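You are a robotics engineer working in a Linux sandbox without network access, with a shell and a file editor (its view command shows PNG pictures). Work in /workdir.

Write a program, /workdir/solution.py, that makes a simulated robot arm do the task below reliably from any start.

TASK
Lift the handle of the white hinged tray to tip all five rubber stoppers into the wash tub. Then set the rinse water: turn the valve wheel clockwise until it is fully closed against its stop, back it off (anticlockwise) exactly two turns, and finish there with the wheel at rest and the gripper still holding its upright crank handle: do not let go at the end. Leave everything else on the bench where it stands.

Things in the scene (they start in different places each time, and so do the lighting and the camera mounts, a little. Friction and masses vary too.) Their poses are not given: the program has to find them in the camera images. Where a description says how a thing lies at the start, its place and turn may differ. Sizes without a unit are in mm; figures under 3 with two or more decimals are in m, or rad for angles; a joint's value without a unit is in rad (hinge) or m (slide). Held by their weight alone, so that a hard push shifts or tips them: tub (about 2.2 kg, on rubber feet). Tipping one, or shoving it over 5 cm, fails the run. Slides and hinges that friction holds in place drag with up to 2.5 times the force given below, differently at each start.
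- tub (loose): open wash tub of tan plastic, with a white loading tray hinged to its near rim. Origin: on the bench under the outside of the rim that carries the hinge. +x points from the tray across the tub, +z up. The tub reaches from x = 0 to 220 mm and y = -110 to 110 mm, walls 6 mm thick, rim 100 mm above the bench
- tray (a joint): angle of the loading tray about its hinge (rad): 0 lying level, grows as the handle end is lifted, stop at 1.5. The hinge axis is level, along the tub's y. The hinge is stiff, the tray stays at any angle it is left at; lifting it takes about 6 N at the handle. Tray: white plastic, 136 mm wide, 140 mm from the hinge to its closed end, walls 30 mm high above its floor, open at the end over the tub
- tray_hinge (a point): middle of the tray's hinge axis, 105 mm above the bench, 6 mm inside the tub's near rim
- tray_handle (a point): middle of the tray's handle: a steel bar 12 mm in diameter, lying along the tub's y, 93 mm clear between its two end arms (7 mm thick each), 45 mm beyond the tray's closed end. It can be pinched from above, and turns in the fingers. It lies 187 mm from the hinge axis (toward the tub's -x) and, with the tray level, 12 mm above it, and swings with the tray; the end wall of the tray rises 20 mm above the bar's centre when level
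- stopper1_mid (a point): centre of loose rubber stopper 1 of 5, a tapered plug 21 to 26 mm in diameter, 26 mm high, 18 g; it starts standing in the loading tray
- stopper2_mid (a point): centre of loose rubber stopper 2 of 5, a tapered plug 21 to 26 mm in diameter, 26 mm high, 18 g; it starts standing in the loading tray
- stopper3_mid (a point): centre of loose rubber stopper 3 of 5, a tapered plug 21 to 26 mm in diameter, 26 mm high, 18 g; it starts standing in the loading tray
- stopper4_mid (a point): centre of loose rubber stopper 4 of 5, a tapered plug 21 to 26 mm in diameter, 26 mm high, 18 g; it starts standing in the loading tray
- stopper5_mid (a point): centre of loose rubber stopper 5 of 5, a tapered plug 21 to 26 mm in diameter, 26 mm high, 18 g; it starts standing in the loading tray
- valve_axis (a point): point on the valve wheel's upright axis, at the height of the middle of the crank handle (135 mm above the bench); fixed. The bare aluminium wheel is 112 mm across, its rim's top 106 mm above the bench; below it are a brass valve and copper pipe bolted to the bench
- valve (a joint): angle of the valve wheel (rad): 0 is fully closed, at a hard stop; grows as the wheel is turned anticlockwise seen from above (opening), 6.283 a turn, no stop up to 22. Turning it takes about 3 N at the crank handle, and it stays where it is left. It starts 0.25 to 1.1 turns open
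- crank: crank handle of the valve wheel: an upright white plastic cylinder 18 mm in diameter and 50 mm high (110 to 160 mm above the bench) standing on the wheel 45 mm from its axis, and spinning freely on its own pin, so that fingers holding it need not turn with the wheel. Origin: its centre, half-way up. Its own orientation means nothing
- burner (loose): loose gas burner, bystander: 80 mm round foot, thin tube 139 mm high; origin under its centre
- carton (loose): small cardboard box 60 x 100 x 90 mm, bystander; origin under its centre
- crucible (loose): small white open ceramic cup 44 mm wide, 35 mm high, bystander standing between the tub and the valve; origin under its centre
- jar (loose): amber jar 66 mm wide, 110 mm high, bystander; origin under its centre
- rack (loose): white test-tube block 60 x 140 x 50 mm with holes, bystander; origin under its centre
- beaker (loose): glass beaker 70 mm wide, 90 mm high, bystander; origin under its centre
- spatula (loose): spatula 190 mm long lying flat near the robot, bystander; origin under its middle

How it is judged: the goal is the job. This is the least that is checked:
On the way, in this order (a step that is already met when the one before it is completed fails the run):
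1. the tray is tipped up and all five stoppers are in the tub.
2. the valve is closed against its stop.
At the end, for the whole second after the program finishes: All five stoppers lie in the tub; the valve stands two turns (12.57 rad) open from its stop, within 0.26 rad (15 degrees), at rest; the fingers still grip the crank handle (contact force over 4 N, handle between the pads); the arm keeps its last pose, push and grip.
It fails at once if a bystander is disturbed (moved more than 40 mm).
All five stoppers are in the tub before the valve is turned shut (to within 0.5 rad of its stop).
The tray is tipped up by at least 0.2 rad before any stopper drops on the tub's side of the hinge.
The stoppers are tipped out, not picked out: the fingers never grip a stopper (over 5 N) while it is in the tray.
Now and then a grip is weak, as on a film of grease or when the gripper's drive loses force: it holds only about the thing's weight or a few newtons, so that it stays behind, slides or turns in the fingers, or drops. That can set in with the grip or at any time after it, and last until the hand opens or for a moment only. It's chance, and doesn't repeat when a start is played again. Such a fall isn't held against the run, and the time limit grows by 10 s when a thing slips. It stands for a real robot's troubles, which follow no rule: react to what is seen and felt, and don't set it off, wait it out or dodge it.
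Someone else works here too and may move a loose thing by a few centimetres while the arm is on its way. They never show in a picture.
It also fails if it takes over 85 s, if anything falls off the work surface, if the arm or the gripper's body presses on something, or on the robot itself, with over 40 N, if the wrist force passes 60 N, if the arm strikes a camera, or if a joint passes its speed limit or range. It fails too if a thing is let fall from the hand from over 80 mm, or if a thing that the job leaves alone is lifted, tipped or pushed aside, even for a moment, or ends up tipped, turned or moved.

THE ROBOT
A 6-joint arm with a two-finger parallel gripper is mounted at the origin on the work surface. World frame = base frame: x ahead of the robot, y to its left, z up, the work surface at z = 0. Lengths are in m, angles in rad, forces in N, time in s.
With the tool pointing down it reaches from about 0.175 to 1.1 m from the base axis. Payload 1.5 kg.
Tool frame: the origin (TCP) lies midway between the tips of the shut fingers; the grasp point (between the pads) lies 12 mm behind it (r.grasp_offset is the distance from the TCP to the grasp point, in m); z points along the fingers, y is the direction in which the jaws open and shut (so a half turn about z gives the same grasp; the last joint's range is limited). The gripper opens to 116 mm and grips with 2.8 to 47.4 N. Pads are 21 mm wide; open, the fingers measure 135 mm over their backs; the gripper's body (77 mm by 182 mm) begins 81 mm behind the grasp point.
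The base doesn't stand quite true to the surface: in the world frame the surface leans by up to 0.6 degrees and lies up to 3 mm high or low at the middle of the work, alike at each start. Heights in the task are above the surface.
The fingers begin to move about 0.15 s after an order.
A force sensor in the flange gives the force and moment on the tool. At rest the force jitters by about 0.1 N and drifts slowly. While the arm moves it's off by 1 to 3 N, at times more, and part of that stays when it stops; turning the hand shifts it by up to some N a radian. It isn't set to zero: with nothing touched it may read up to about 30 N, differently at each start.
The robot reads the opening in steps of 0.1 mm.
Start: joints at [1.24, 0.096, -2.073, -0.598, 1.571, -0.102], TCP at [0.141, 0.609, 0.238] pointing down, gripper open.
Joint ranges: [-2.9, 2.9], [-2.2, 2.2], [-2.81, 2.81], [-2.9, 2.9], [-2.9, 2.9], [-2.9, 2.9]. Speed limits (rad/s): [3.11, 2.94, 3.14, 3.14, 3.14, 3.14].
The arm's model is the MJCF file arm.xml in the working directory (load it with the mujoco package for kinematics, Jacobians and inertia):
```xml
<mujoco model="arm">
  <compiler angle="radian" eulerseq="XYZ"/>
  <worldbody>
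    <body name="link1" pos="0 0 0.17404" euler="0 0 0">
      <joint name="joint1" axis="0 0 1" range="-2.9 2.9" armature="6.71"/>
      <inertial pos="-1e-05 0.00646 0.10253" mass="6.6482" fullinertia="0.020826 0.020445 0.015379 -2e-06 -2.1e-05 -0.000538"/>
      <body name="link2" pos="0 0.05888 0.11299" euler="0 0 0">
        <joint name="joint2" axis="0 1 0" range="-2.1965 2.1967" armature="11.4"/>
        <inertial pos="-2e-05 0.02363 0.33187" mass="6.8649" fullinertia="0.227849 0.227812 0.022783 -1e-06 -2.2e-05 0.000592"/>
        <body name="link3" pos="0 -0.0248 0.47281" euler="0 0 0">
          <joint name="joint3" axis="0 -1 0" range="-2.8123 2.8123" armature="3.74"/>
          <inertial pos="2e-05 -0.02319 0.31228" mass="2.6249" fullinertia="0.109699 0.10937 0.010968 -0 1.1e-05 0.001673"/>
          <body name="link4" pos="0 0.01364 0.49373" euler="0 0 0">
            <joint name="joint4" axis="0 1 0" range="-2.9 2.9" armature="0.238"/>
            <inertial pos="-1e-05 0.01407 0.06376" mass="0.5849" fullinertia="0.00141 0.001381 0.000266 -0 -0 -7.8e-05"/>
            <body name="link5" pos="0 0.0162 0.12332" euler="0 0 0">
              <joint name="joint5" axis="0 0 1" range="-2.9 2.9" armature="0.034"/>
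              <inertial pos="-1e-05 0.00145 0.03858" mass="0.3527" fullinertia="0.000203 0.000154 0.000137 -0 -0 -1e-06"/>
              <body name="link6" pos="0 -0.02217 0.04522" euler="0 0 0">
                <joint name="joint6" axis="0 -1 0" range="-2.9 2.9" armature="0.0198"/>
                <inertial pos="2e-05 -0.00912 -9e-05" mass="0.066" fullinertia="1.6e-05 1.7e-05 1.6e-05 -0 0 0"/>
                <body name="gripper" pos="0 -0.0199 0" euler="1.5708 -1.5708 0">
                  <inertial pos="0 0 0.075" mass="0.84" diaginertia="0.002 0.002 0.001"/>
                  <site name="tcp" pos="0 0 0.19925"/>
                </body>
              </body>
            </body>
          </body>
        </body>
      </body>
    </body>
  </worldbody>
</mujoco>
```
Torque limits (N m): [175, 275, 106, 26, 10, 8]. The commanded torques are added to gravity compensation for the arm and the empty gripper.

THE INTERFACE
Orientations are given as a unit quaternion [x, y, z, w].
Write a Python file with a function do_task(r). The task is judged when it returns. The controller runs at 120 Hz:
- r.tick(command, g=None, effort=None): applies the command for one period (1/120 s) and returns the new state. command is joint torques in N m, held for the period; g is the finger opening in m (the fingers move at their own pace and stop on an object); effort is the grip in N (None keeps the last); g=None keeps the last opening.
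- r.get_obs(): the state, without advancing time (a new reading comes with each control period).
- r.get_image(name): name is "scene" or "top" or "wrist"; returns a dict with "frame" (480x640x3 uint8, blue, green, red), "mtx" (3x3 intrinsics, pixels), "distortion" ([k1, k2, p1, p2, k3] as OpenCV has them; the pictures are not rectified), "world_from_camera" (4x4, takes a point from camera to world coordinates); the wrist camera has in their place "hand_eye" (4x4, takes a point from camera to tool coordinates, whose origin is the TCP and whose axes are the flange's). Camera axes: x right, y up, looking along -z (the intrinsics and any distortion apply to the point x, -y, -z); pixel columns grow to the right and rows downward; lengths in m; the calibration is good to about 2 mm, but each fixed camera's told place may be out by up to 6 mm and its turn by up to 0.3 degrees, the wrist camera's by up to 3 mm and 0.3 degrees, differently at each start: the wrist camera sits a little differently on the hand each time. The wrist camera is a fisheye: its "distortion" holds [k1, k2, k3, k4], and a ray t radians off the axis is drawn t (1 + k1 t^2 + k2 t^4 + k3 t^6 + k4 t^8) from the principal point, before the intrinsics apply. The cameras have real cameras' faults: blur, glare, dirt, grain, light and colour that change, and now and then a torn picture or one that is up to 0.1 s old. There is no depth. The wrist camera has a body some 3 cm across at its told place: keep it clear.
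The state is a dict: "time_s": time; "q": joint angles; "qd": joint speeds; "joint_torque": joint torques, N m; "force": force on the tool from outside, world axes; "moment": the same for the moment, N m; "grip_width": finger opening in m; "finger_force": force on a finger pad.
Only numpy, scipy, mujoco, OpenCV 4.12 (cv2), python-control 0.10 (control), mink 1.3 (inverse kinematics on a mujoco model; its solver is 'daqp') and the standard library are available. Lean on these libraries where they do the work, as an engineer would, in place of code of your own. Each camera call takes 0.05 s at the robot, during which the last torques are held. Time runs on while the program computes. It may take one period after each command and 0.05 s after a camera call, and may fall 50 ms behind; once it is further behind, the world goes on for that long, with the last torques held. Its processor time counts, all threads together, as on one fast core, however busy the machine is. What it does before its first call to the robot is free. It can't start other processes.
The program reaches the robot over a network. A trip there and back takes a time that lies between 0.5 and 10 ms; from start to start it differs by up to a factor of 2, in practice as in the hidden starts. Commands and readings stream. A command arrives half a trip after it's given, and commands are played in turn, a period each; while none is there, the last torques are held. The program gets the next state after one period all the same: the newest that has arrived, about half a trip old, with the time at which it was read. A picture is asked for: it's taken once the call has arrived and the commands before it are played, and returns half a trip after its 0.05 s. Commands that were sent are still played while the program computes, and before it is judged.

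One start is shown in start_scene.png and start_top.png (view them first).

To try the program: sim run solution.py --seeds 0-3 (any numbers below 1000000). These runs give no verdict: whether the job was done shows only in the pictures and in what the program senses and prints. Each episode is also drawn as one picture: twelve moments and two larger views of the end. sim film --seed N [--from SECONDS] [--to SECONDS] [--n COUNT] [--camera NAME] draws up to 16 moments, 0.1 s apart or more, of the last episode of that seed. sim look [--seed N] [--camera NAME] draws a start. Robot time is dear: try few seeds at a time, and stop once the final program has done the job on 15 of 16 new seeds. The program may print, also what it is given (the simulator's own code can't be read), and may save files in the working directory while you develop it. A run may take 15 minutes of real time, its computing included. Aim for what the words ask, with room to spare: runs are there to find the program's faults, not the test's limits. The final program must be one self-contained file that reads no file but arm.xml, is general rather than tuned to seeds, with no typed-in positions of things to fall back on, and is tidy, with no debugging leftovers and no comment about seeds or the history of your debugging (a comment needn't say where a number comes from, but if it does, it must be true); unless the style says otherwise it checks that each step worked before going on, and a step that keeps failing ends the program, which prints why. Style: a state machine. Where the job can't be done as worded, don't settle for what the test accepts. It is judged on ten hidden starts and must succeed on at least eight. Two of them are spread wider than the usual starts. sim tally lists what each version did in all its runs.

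View /workdir/start_scene.png

View /workdir/start_top.png

```bash
cd /workdir; ls -la; cat arm.xml; sim --help; sim run --help; sim look --help; sim film --help; nproc; python -V
```

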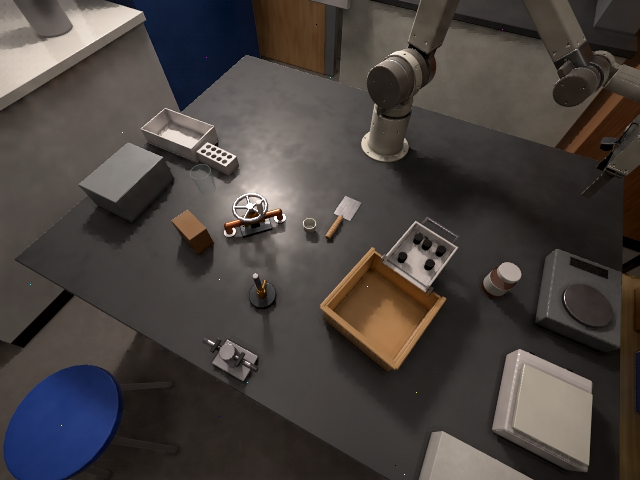

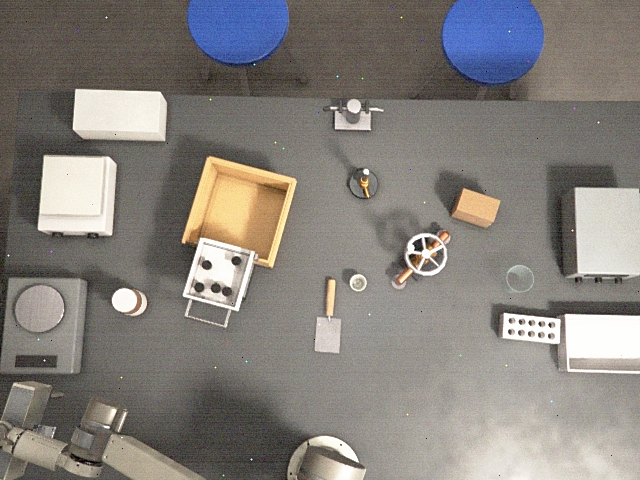

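```text
total 948
drwxr-xr-x  3 agent agent   4096 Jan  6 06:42 .
drwxr-xr-x 23 root  root    4096 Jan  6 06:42 ..
-rw-r--r--  1 agent agent   2090 Jan  1  1970 arm.xml
drwxr-xr-x  2 agent agent   4096 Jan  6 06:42 pics
-rw-r--r--  1 agent agent 357610 Jan  1  1970 start_scene.png
-rw-r--r--  1 agent agent 590686 Jan  1  1970 start_top.png
<mujoco model="arm">
  <compiler angle="radian" eulerseq="XYZ"/>
  <worldbody>
    <body name="link1" pos="0 0 0.17404" euler="0 0 0">
      <joint name="joint1" axis="0 0 1" range="-2.9 2.9" armature="6.71"/>
      <inertial pos="-1e-05 0.00646 0.10253" mass="6.6482" fullinertia="0.020826 0.020445 0.015379 -2e-06 -2.1e-05 -0.000538"/>
      <body name="link2" pos="0 0.05888 0.11299" euler="0 0 0">
        <joint name="joint2" axis="0 1 0" range="-2.1965 2.1967" armature="11.4"/>
        <inertial pos="-2e-05 0.02363 0.33187" mass="6.8649" fullinertia="0.227849 0.227812 0.022783 -1e-06 -2.2e-05 0.000592"/>
        <body name="link3" pos="0 -0.0248 0.47281" euler="0 0 0">
          <joint name="joint3" axis="0 -1 0" range="-2.8123 2.8123" armature="3.74"/>
          <inertial pos="2e-05 -0.02319 0.31228" mass="2.6249" fullinertia="0.109699 0.10937 0.010968 -0 1.1e-05 0.001673"/>
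          <body name="link4" pos="0 0.01364 0.49373" euler="0 0 0">
            <joint name="joint4" axis="0 1 0" range="-2.9 2.9" armature="0.238"/>
            <inertial pos="-1e-05 0.01407 0.06376" mass="0.5849" fullinertia="0.00141 0.001381 0.000266 -0 -0 -7.8e-05"/>
            <body name="link5" pos="0 0.0162 0.12332" euler="0 0 0">
              <joint name="joint5" axis="0 0 1" range="-2.9 2.9" armature="0.034"/>
              <inertial pos="-1e-05 0.00145 0.03858" mass="0.3527" fullinertia="0.000203 0.000154 0.000137 -0 -0 -1e-06"/>
              <body name="link6" pos="0 -0.02217 0.04522" euler="0 0 0">
                <joint name="joint6" axis="0 -1 0" range="-2.9 2.9" armature="0.0198"/>
                <inertial pos="2e-05 -0.00912 -9e-05" mass="0.066" fullinertia="1.6e-05 1.7e-05 1.6e-05 -0 0 0"/>
                <body name="gripper" pos="0 -0.0199 0" euler="1.5708 -1.5708 0">
                  <inertial pos="0 0 0.075" mass="0.84" diaginertia="0.002 0.002 0.001"/>
                  <site name="tcp" pos="0 0 0.19925"/>
                </body>
              </body>
            </body>
          </body>
        </body>
      </body>
    </body>
  </worldbody>
</mujoco>usage: sim [-h] {run,look,film,tally} ...

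positional arguments:
  {run,look,film,tally}

options:
  -h, --help            show this help message and exit
usage: sim run [-h] [--seeds SEEDS] [--film] program

positional arguments:
  program

options:
  -h, --help     show this help message and exit
  --seeds SEEDS
  --film
usage: sim look [-h] [--seed SEED] [--camera CAMERA]

options:
  -h, --help       show this help message and exit
  --seed SEED
  --camera CAMERA
usage: sim film [-h] [--seed SEED] [--from START] [--to STOP] [--n N]
                [--camera CAMERA]

options:
  -h, --help       show this help message and exit
  --seed SEED
  --from START
  --to STOP
  --n N
  --camera CAMERA
4
Python 3.13.15
```

```bash
cd /workdir; mkdir -p dev data; cat > dev/cap0.py <<'E'
import pickle, numpy as np, time, os
def do_task(r):
    o=r.get_obs(); print(o, r.grasp_offset, [a for a in dir(r) if a[0]!='_'])
    d={}
    for n in ['top','scene','wrist']:
        d[n]=r.get_image(n)
        print(n,{k:np.round(v,4).tolist() for k,v in d[n].items() if k!='frame'})
    d['obs']=o
    i=0
    while os.path.exists(f'data/s{i}.pk'): i+=1
    pickle.dump(d,open(f'data/s{i}.pk','wb'))
E
time sim run dev/cap0.py --seeds 0-1; ls data pics; sim look --seed 2; sim tally
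```

```text
seed 0: ran (1.45 s)
  peaks (forces smoothed over 0.04 s; joint_speed as a share of its limit): {'wrist_N': 0.04, 'joint_speed': 0.0}
  printed:
    {'time_s': 0.0, 'q': array([ 1.24048416,  0.09601632, -2.07380347, -0.59746337,  1.57079825,
           -0.1025301 ]), 'qd': array([ 3.77103494e-04, -2.18082865e-04, -7.61885398e-04, -3.15434042e-04,
           -6.28560513e-04, -2.45580384e-05]), 'joint_torque': array([ 1.77797578e-01, -2.07599902e+01,  1.62764807e+01, -2.37265376e+00,
            7.17536049e-04,  4.98429910e-03]), 'force': array([ 2.575969  ,  4.21073647, -7.00576058]), 'moment': array([ 0.11114159, -0.14807033, -0.04699684]), 'finger_force': 0.0, 'grip_width': 0.115988} 0.0115 ['IKError', 'get_image', 'get_obs', 'grasp_offset', 'tick']
    top {'mtx': [[707.3, 0.0, 329.0], [0.0, 707.3, 248.4], [0.0, 0.0, 1.0]], 'distortion': [0.0956, 0.0, 0.0, 0.0, 0.0], 'world_from_camera': [[-0.0073, 0.9876, -0.1569, 0.2725], [-1.0, -0.008, -0.0041, -0.025], [-0.0053, 0.1569, 0.9876, 1.8747], [0.0, 0.0, 0.0, 1.0]]}
    scene {'mtx': [[329.5111, 0.0, 319.5], [0.0, 329.5111, 239.5], [0.0, 0.0, 1.0]], 'distortion': [-0.0091, 0.0116, 0.0, 0.0, 0.0], 'world_from_camera': [[-0.4381, -0.775, 0.4555, 0.9797], [0.8989, -0.3826, 0.2136, 0.2039], [0.0088, 0.503, 0.8642, 0.9345], [0.0, 0.0, 0.0, 1.0]]}
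    wrist {'mtx': [[419.3, 0.0, 319.5], [0.0, 419.0, 239.5], [0.0, 0.0, 1.0]], 'distortion': [-0.012, 0.0, 0.0, 0.0], 'hand_eye': [[-0.0013, 0.9688, 0.248, 0.0742], [1.0, 0.0015, -0.0005, -0.0071], [-0.0008, 0.248, -0.9688, -0.1801], [0.0, 0.0, 0.0, 1.0]]}
seed 1: ran (1.45 s)
  peaks (forces smoothed over 0.04 s; joint_speed as a share of its limit): {'wrist_N': 0.04, 'joint_speed': 0.0}
  printed:
    {'time_s': 0.0, 'q': array([ 1.24049812,  0.09602912, -2.07382294, -0.59747727,  1.5708022 ,
           -0.10249317]), 'qd': array([-1.41602894e-04,  1.47568963e-04, -6.51254268e-04, -3.44705820e-05,
            8.14837453e-04,  6.29930304e-04]), 'joint_torque': array([ 1.80468511e-01, -2.07761413e+01,  1.62825767e+01, -2.37082463e+00,
            1.43280164e-02,  1.15273545e-02]), 'force': array([ 0.42252866, -4.54202458, -1.82077086]), 'moment': array([-0.03906855,  0.01998765, -0.03965521]), 'finger_force': 0.0, 'grip_width': 0.115988} 0.0115 ['IKError', 'get_image', 'get_obs', 'grasp_offset', 'tick']
    top {'mtx': [[707.3, 0.0, 329.0], [0.0, 707.3, 248.4], [0.0, 0.0, 1.0]], 'distortion': [0.0956, 0.0, 0.0, 0.0, 0.0], 'world_from_camera': [[-0.0199, 0.9866, -0.1621, 0.2548], [-0.9997, -0.0215, -0.0079, -0.0145], [-0.0113, 0.1619, 0.9867, 1.8957], [0.0, 0.0, 0.0, 1.0]]}
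    scene {'mtx': [[329.5111, 0.0, 319.5], [0.0, 329.5111, 239.5], [0.0, 0.0, 1.0]], 'distortion': [-0.0091, 0.0116, 0.0, 0.0, 0.0], 'world_from_camera': [[-0.3824, -0.7938, 0.4728, 0.9827], [0.924, -0.333, 0.1882, 0.1827], [0.008, 0.5089, 0.8608, 0.8961], [0.0, 0.0, 0.0, 1.0]]}
    wrist {'mtx': [[419.3, 0.0, 319.5], [0.0, 419.0, 239.5], [0.0, 0.0, 1.0]], 'distortion': [-0.012, 0.0, 0.0, 0.0], 'hand_eye': [[-0.0013, 0.9688, 0.248, 0.0742], [1.0, 0.0015, -0.0005, -0.0071], [-0.0008, 0.248, -0.9688, -0.1801], [0.0, 0.0, 0.0, 1.0]]}
2 run
data:
s0.pk
s1.pk

pics:
picture: /workdir/pics/look_1.png
version 1, dev/cap0.py: 2 runs, on seeds 0-1; peak wrist force 0 N, highest fall 0 mm, largest shift of a thing to be left alone 0 mm
The program as it stands hasn't run.

real	0m3.598s
user	0m0.029s
sys	0m0.000s
```

```bash
cd /workdir; sim run dev/cap0.py --seeds 2-23 | grep -c ran; cat > dev/mont.py <<'E'
import pickle,cv2,numpy as np
D=[pickle.load(open(f'data/s{i}.pk','rb')) for i in range(24)]
for n,(x0,x1,y0,y1) in dict(top=(110,530,100,400),scene=(130,550,120,420)).items():
  for k in range(2):
    ims=[d[n]['frame'][y0:y1,x0:x1] for d in D[12*k:12*k+12]]
    cv2.imwrite(f'pics/m_{n}{k}.png',np.vstack([np.hstack(ims[i*4:i*4+4]) for i in range(3)]))
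cv2.imwrite('pics/w.png',np.hstack([D[0]['wrist']['frame'],D[1]['wrist']['frame']]))
E
python dev/mont.py
```

View /workdir/pics/m_top0.png

View /workdir/pics/m_top1.png

View /workdir/pics/m_scene0.png

View /workdir/pics/w.png

```text
22
```

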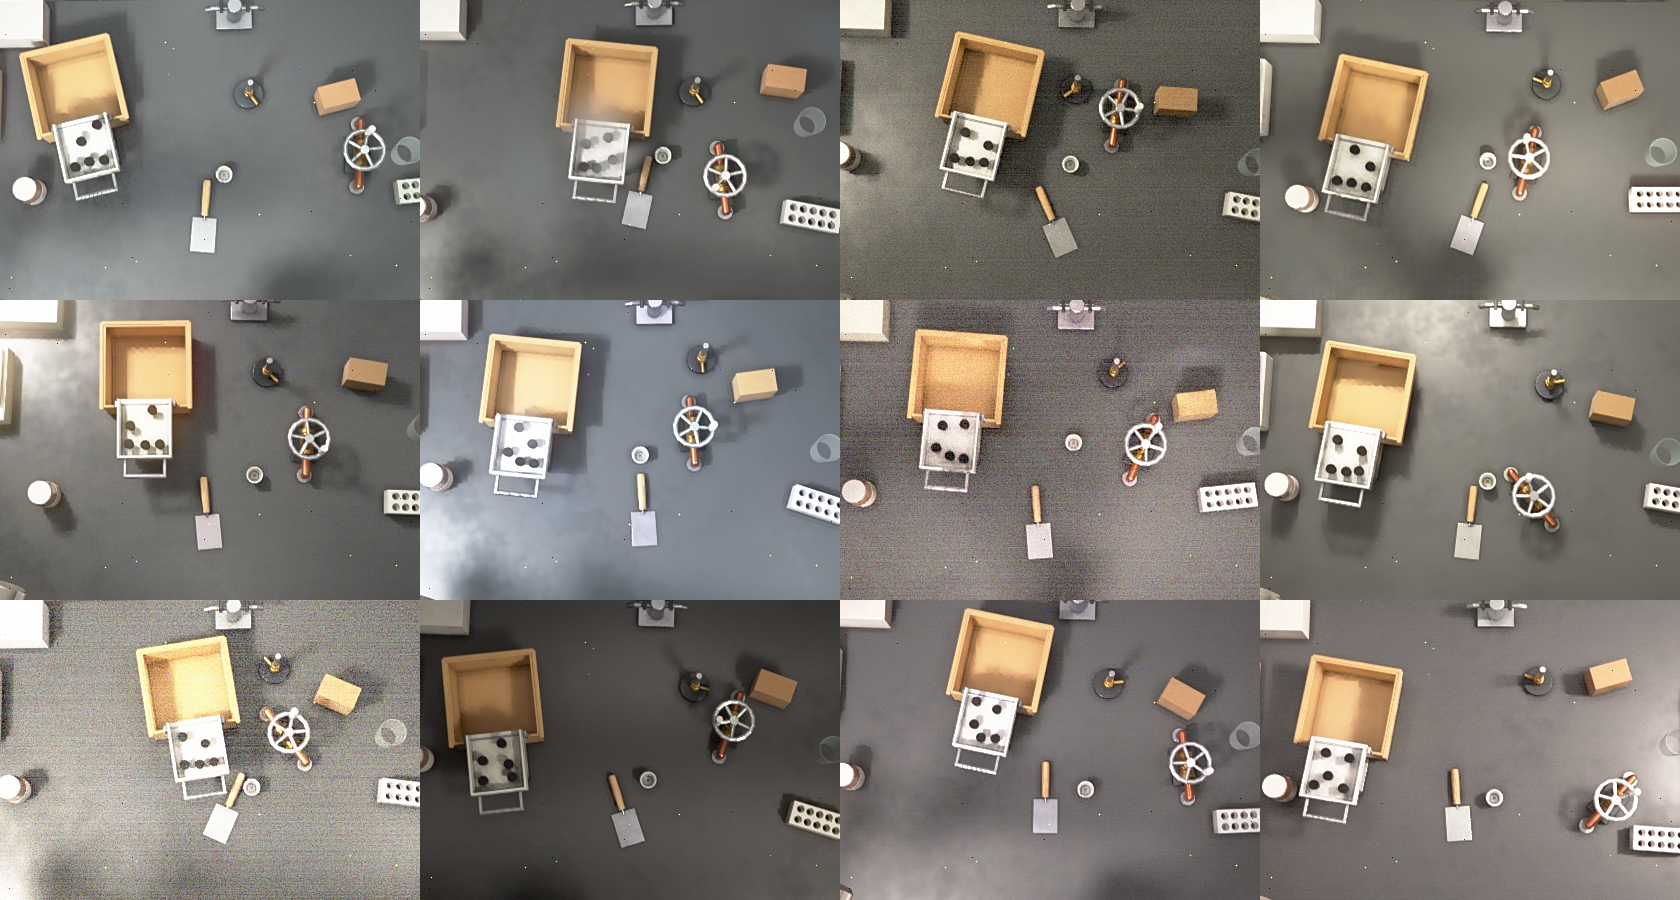

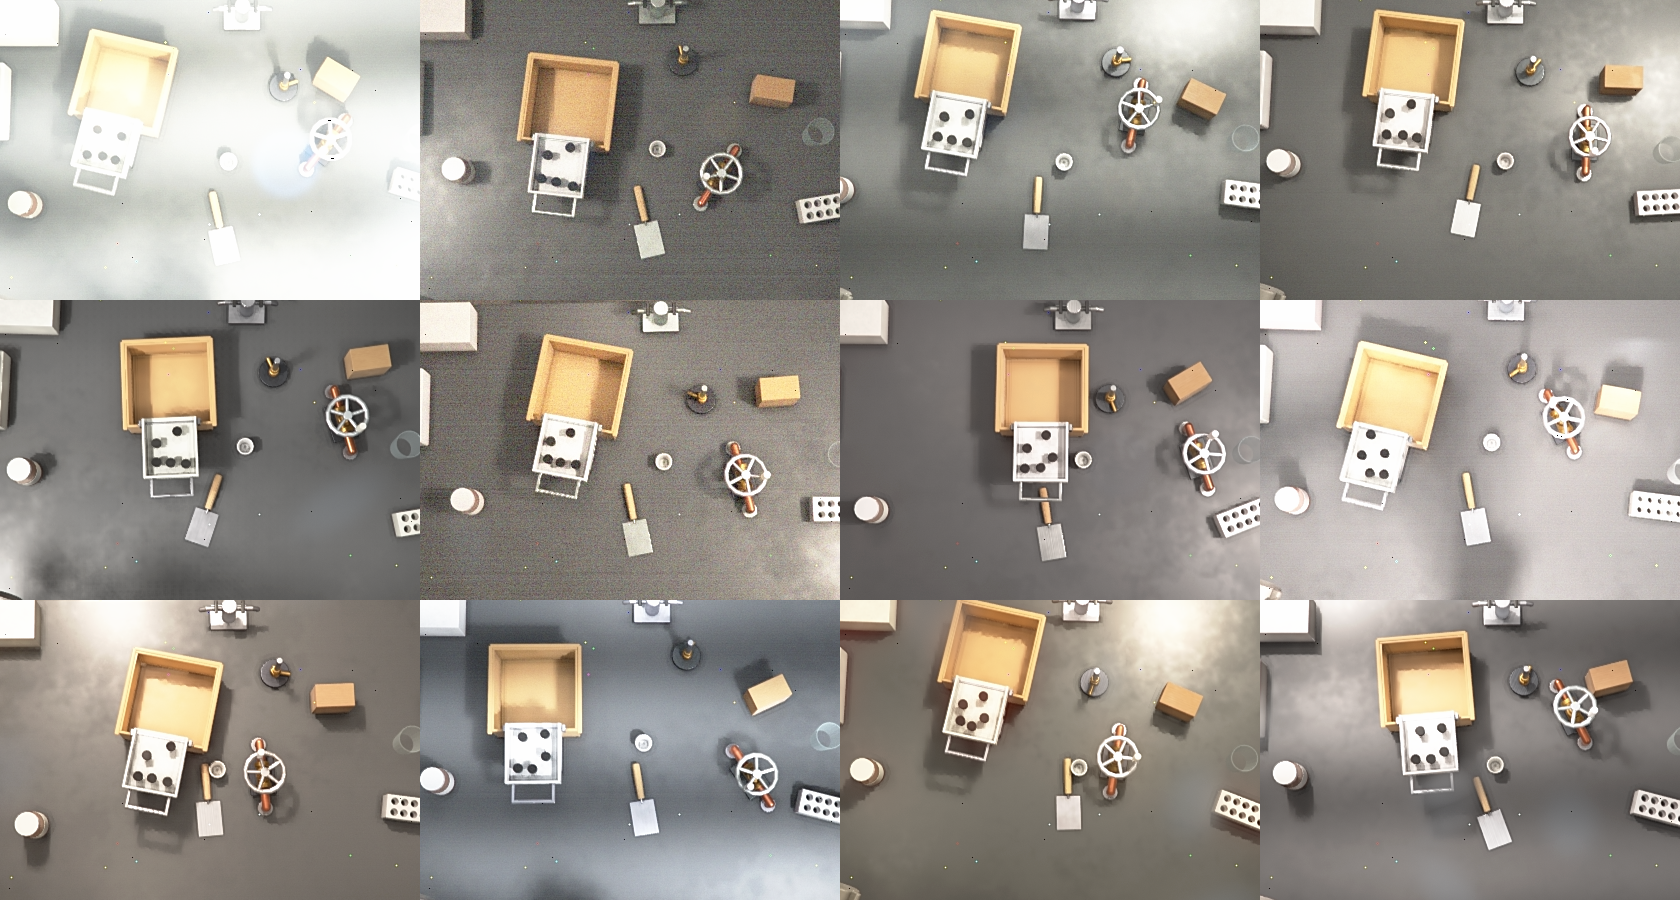

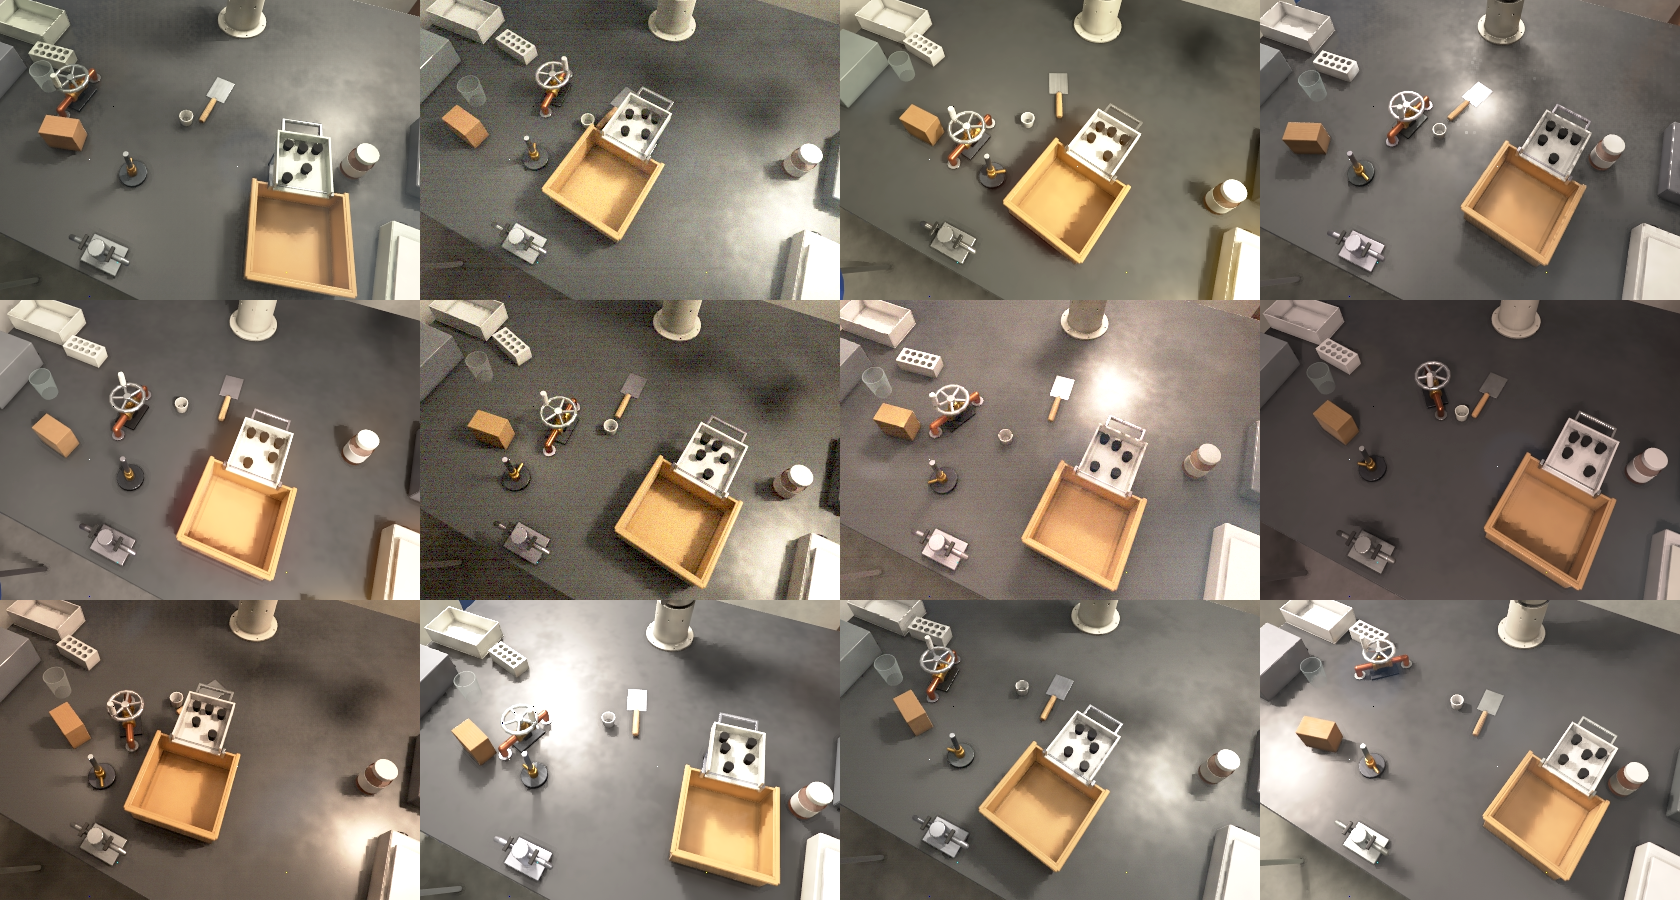

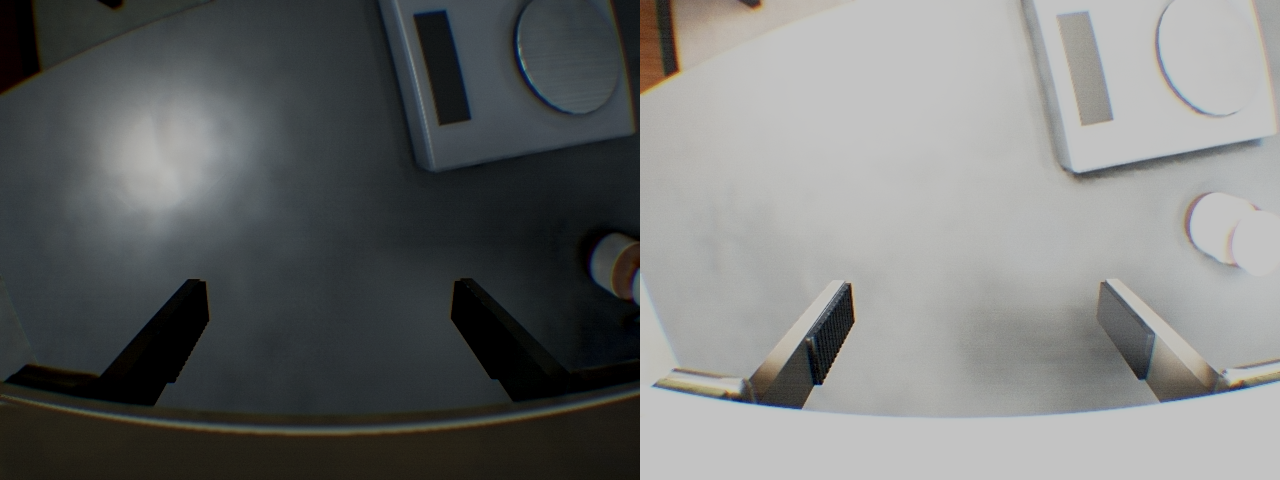

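```bash
cd /workdir; cat > dev/co.py <<'E'
import pickle,cv2,numpy as np
def proj(im,P):
    T=np.linalg.inv(im['world_from_camera']); p=(P@T[:3,:3].T+T[:3,3])*[1,-1,-1]
    x=p[...,:2]/p[...,2:]; r2=(x**2).sum(-1,keepdims=True); k=im['distortion']
    x=x*(1+k[0]*r2+k[1]*r2**2); K=np.array(im['mtx'])
    return x*[K[0,0],K[1,1]]+K[:2,2]
if __name__=='__main__':
  out=[]
  for s in (0,3):
    d=pickle.load(open(f'data/s{s}.pk','rb'))
    X,Y=np.meshgrid(0.9-np.arange(700)*.001,0.5-np.arange(1000)*.001,indexing='ij')
    row=[]
    for n in('top','scene'):
        uv=proj(d[n],np.dstack([X,Y,X*0+.104])).astype('f4')
        row.append(cv2.remap(d[n]['frame'],uv,None,cv2.INTER_CUBIC))
    out.append(np.hstack(row))
  cv2.imwrite('pics/o.png',np.vstack(out))
E
python dev/co.py
```

View /workdir/pics/o.png

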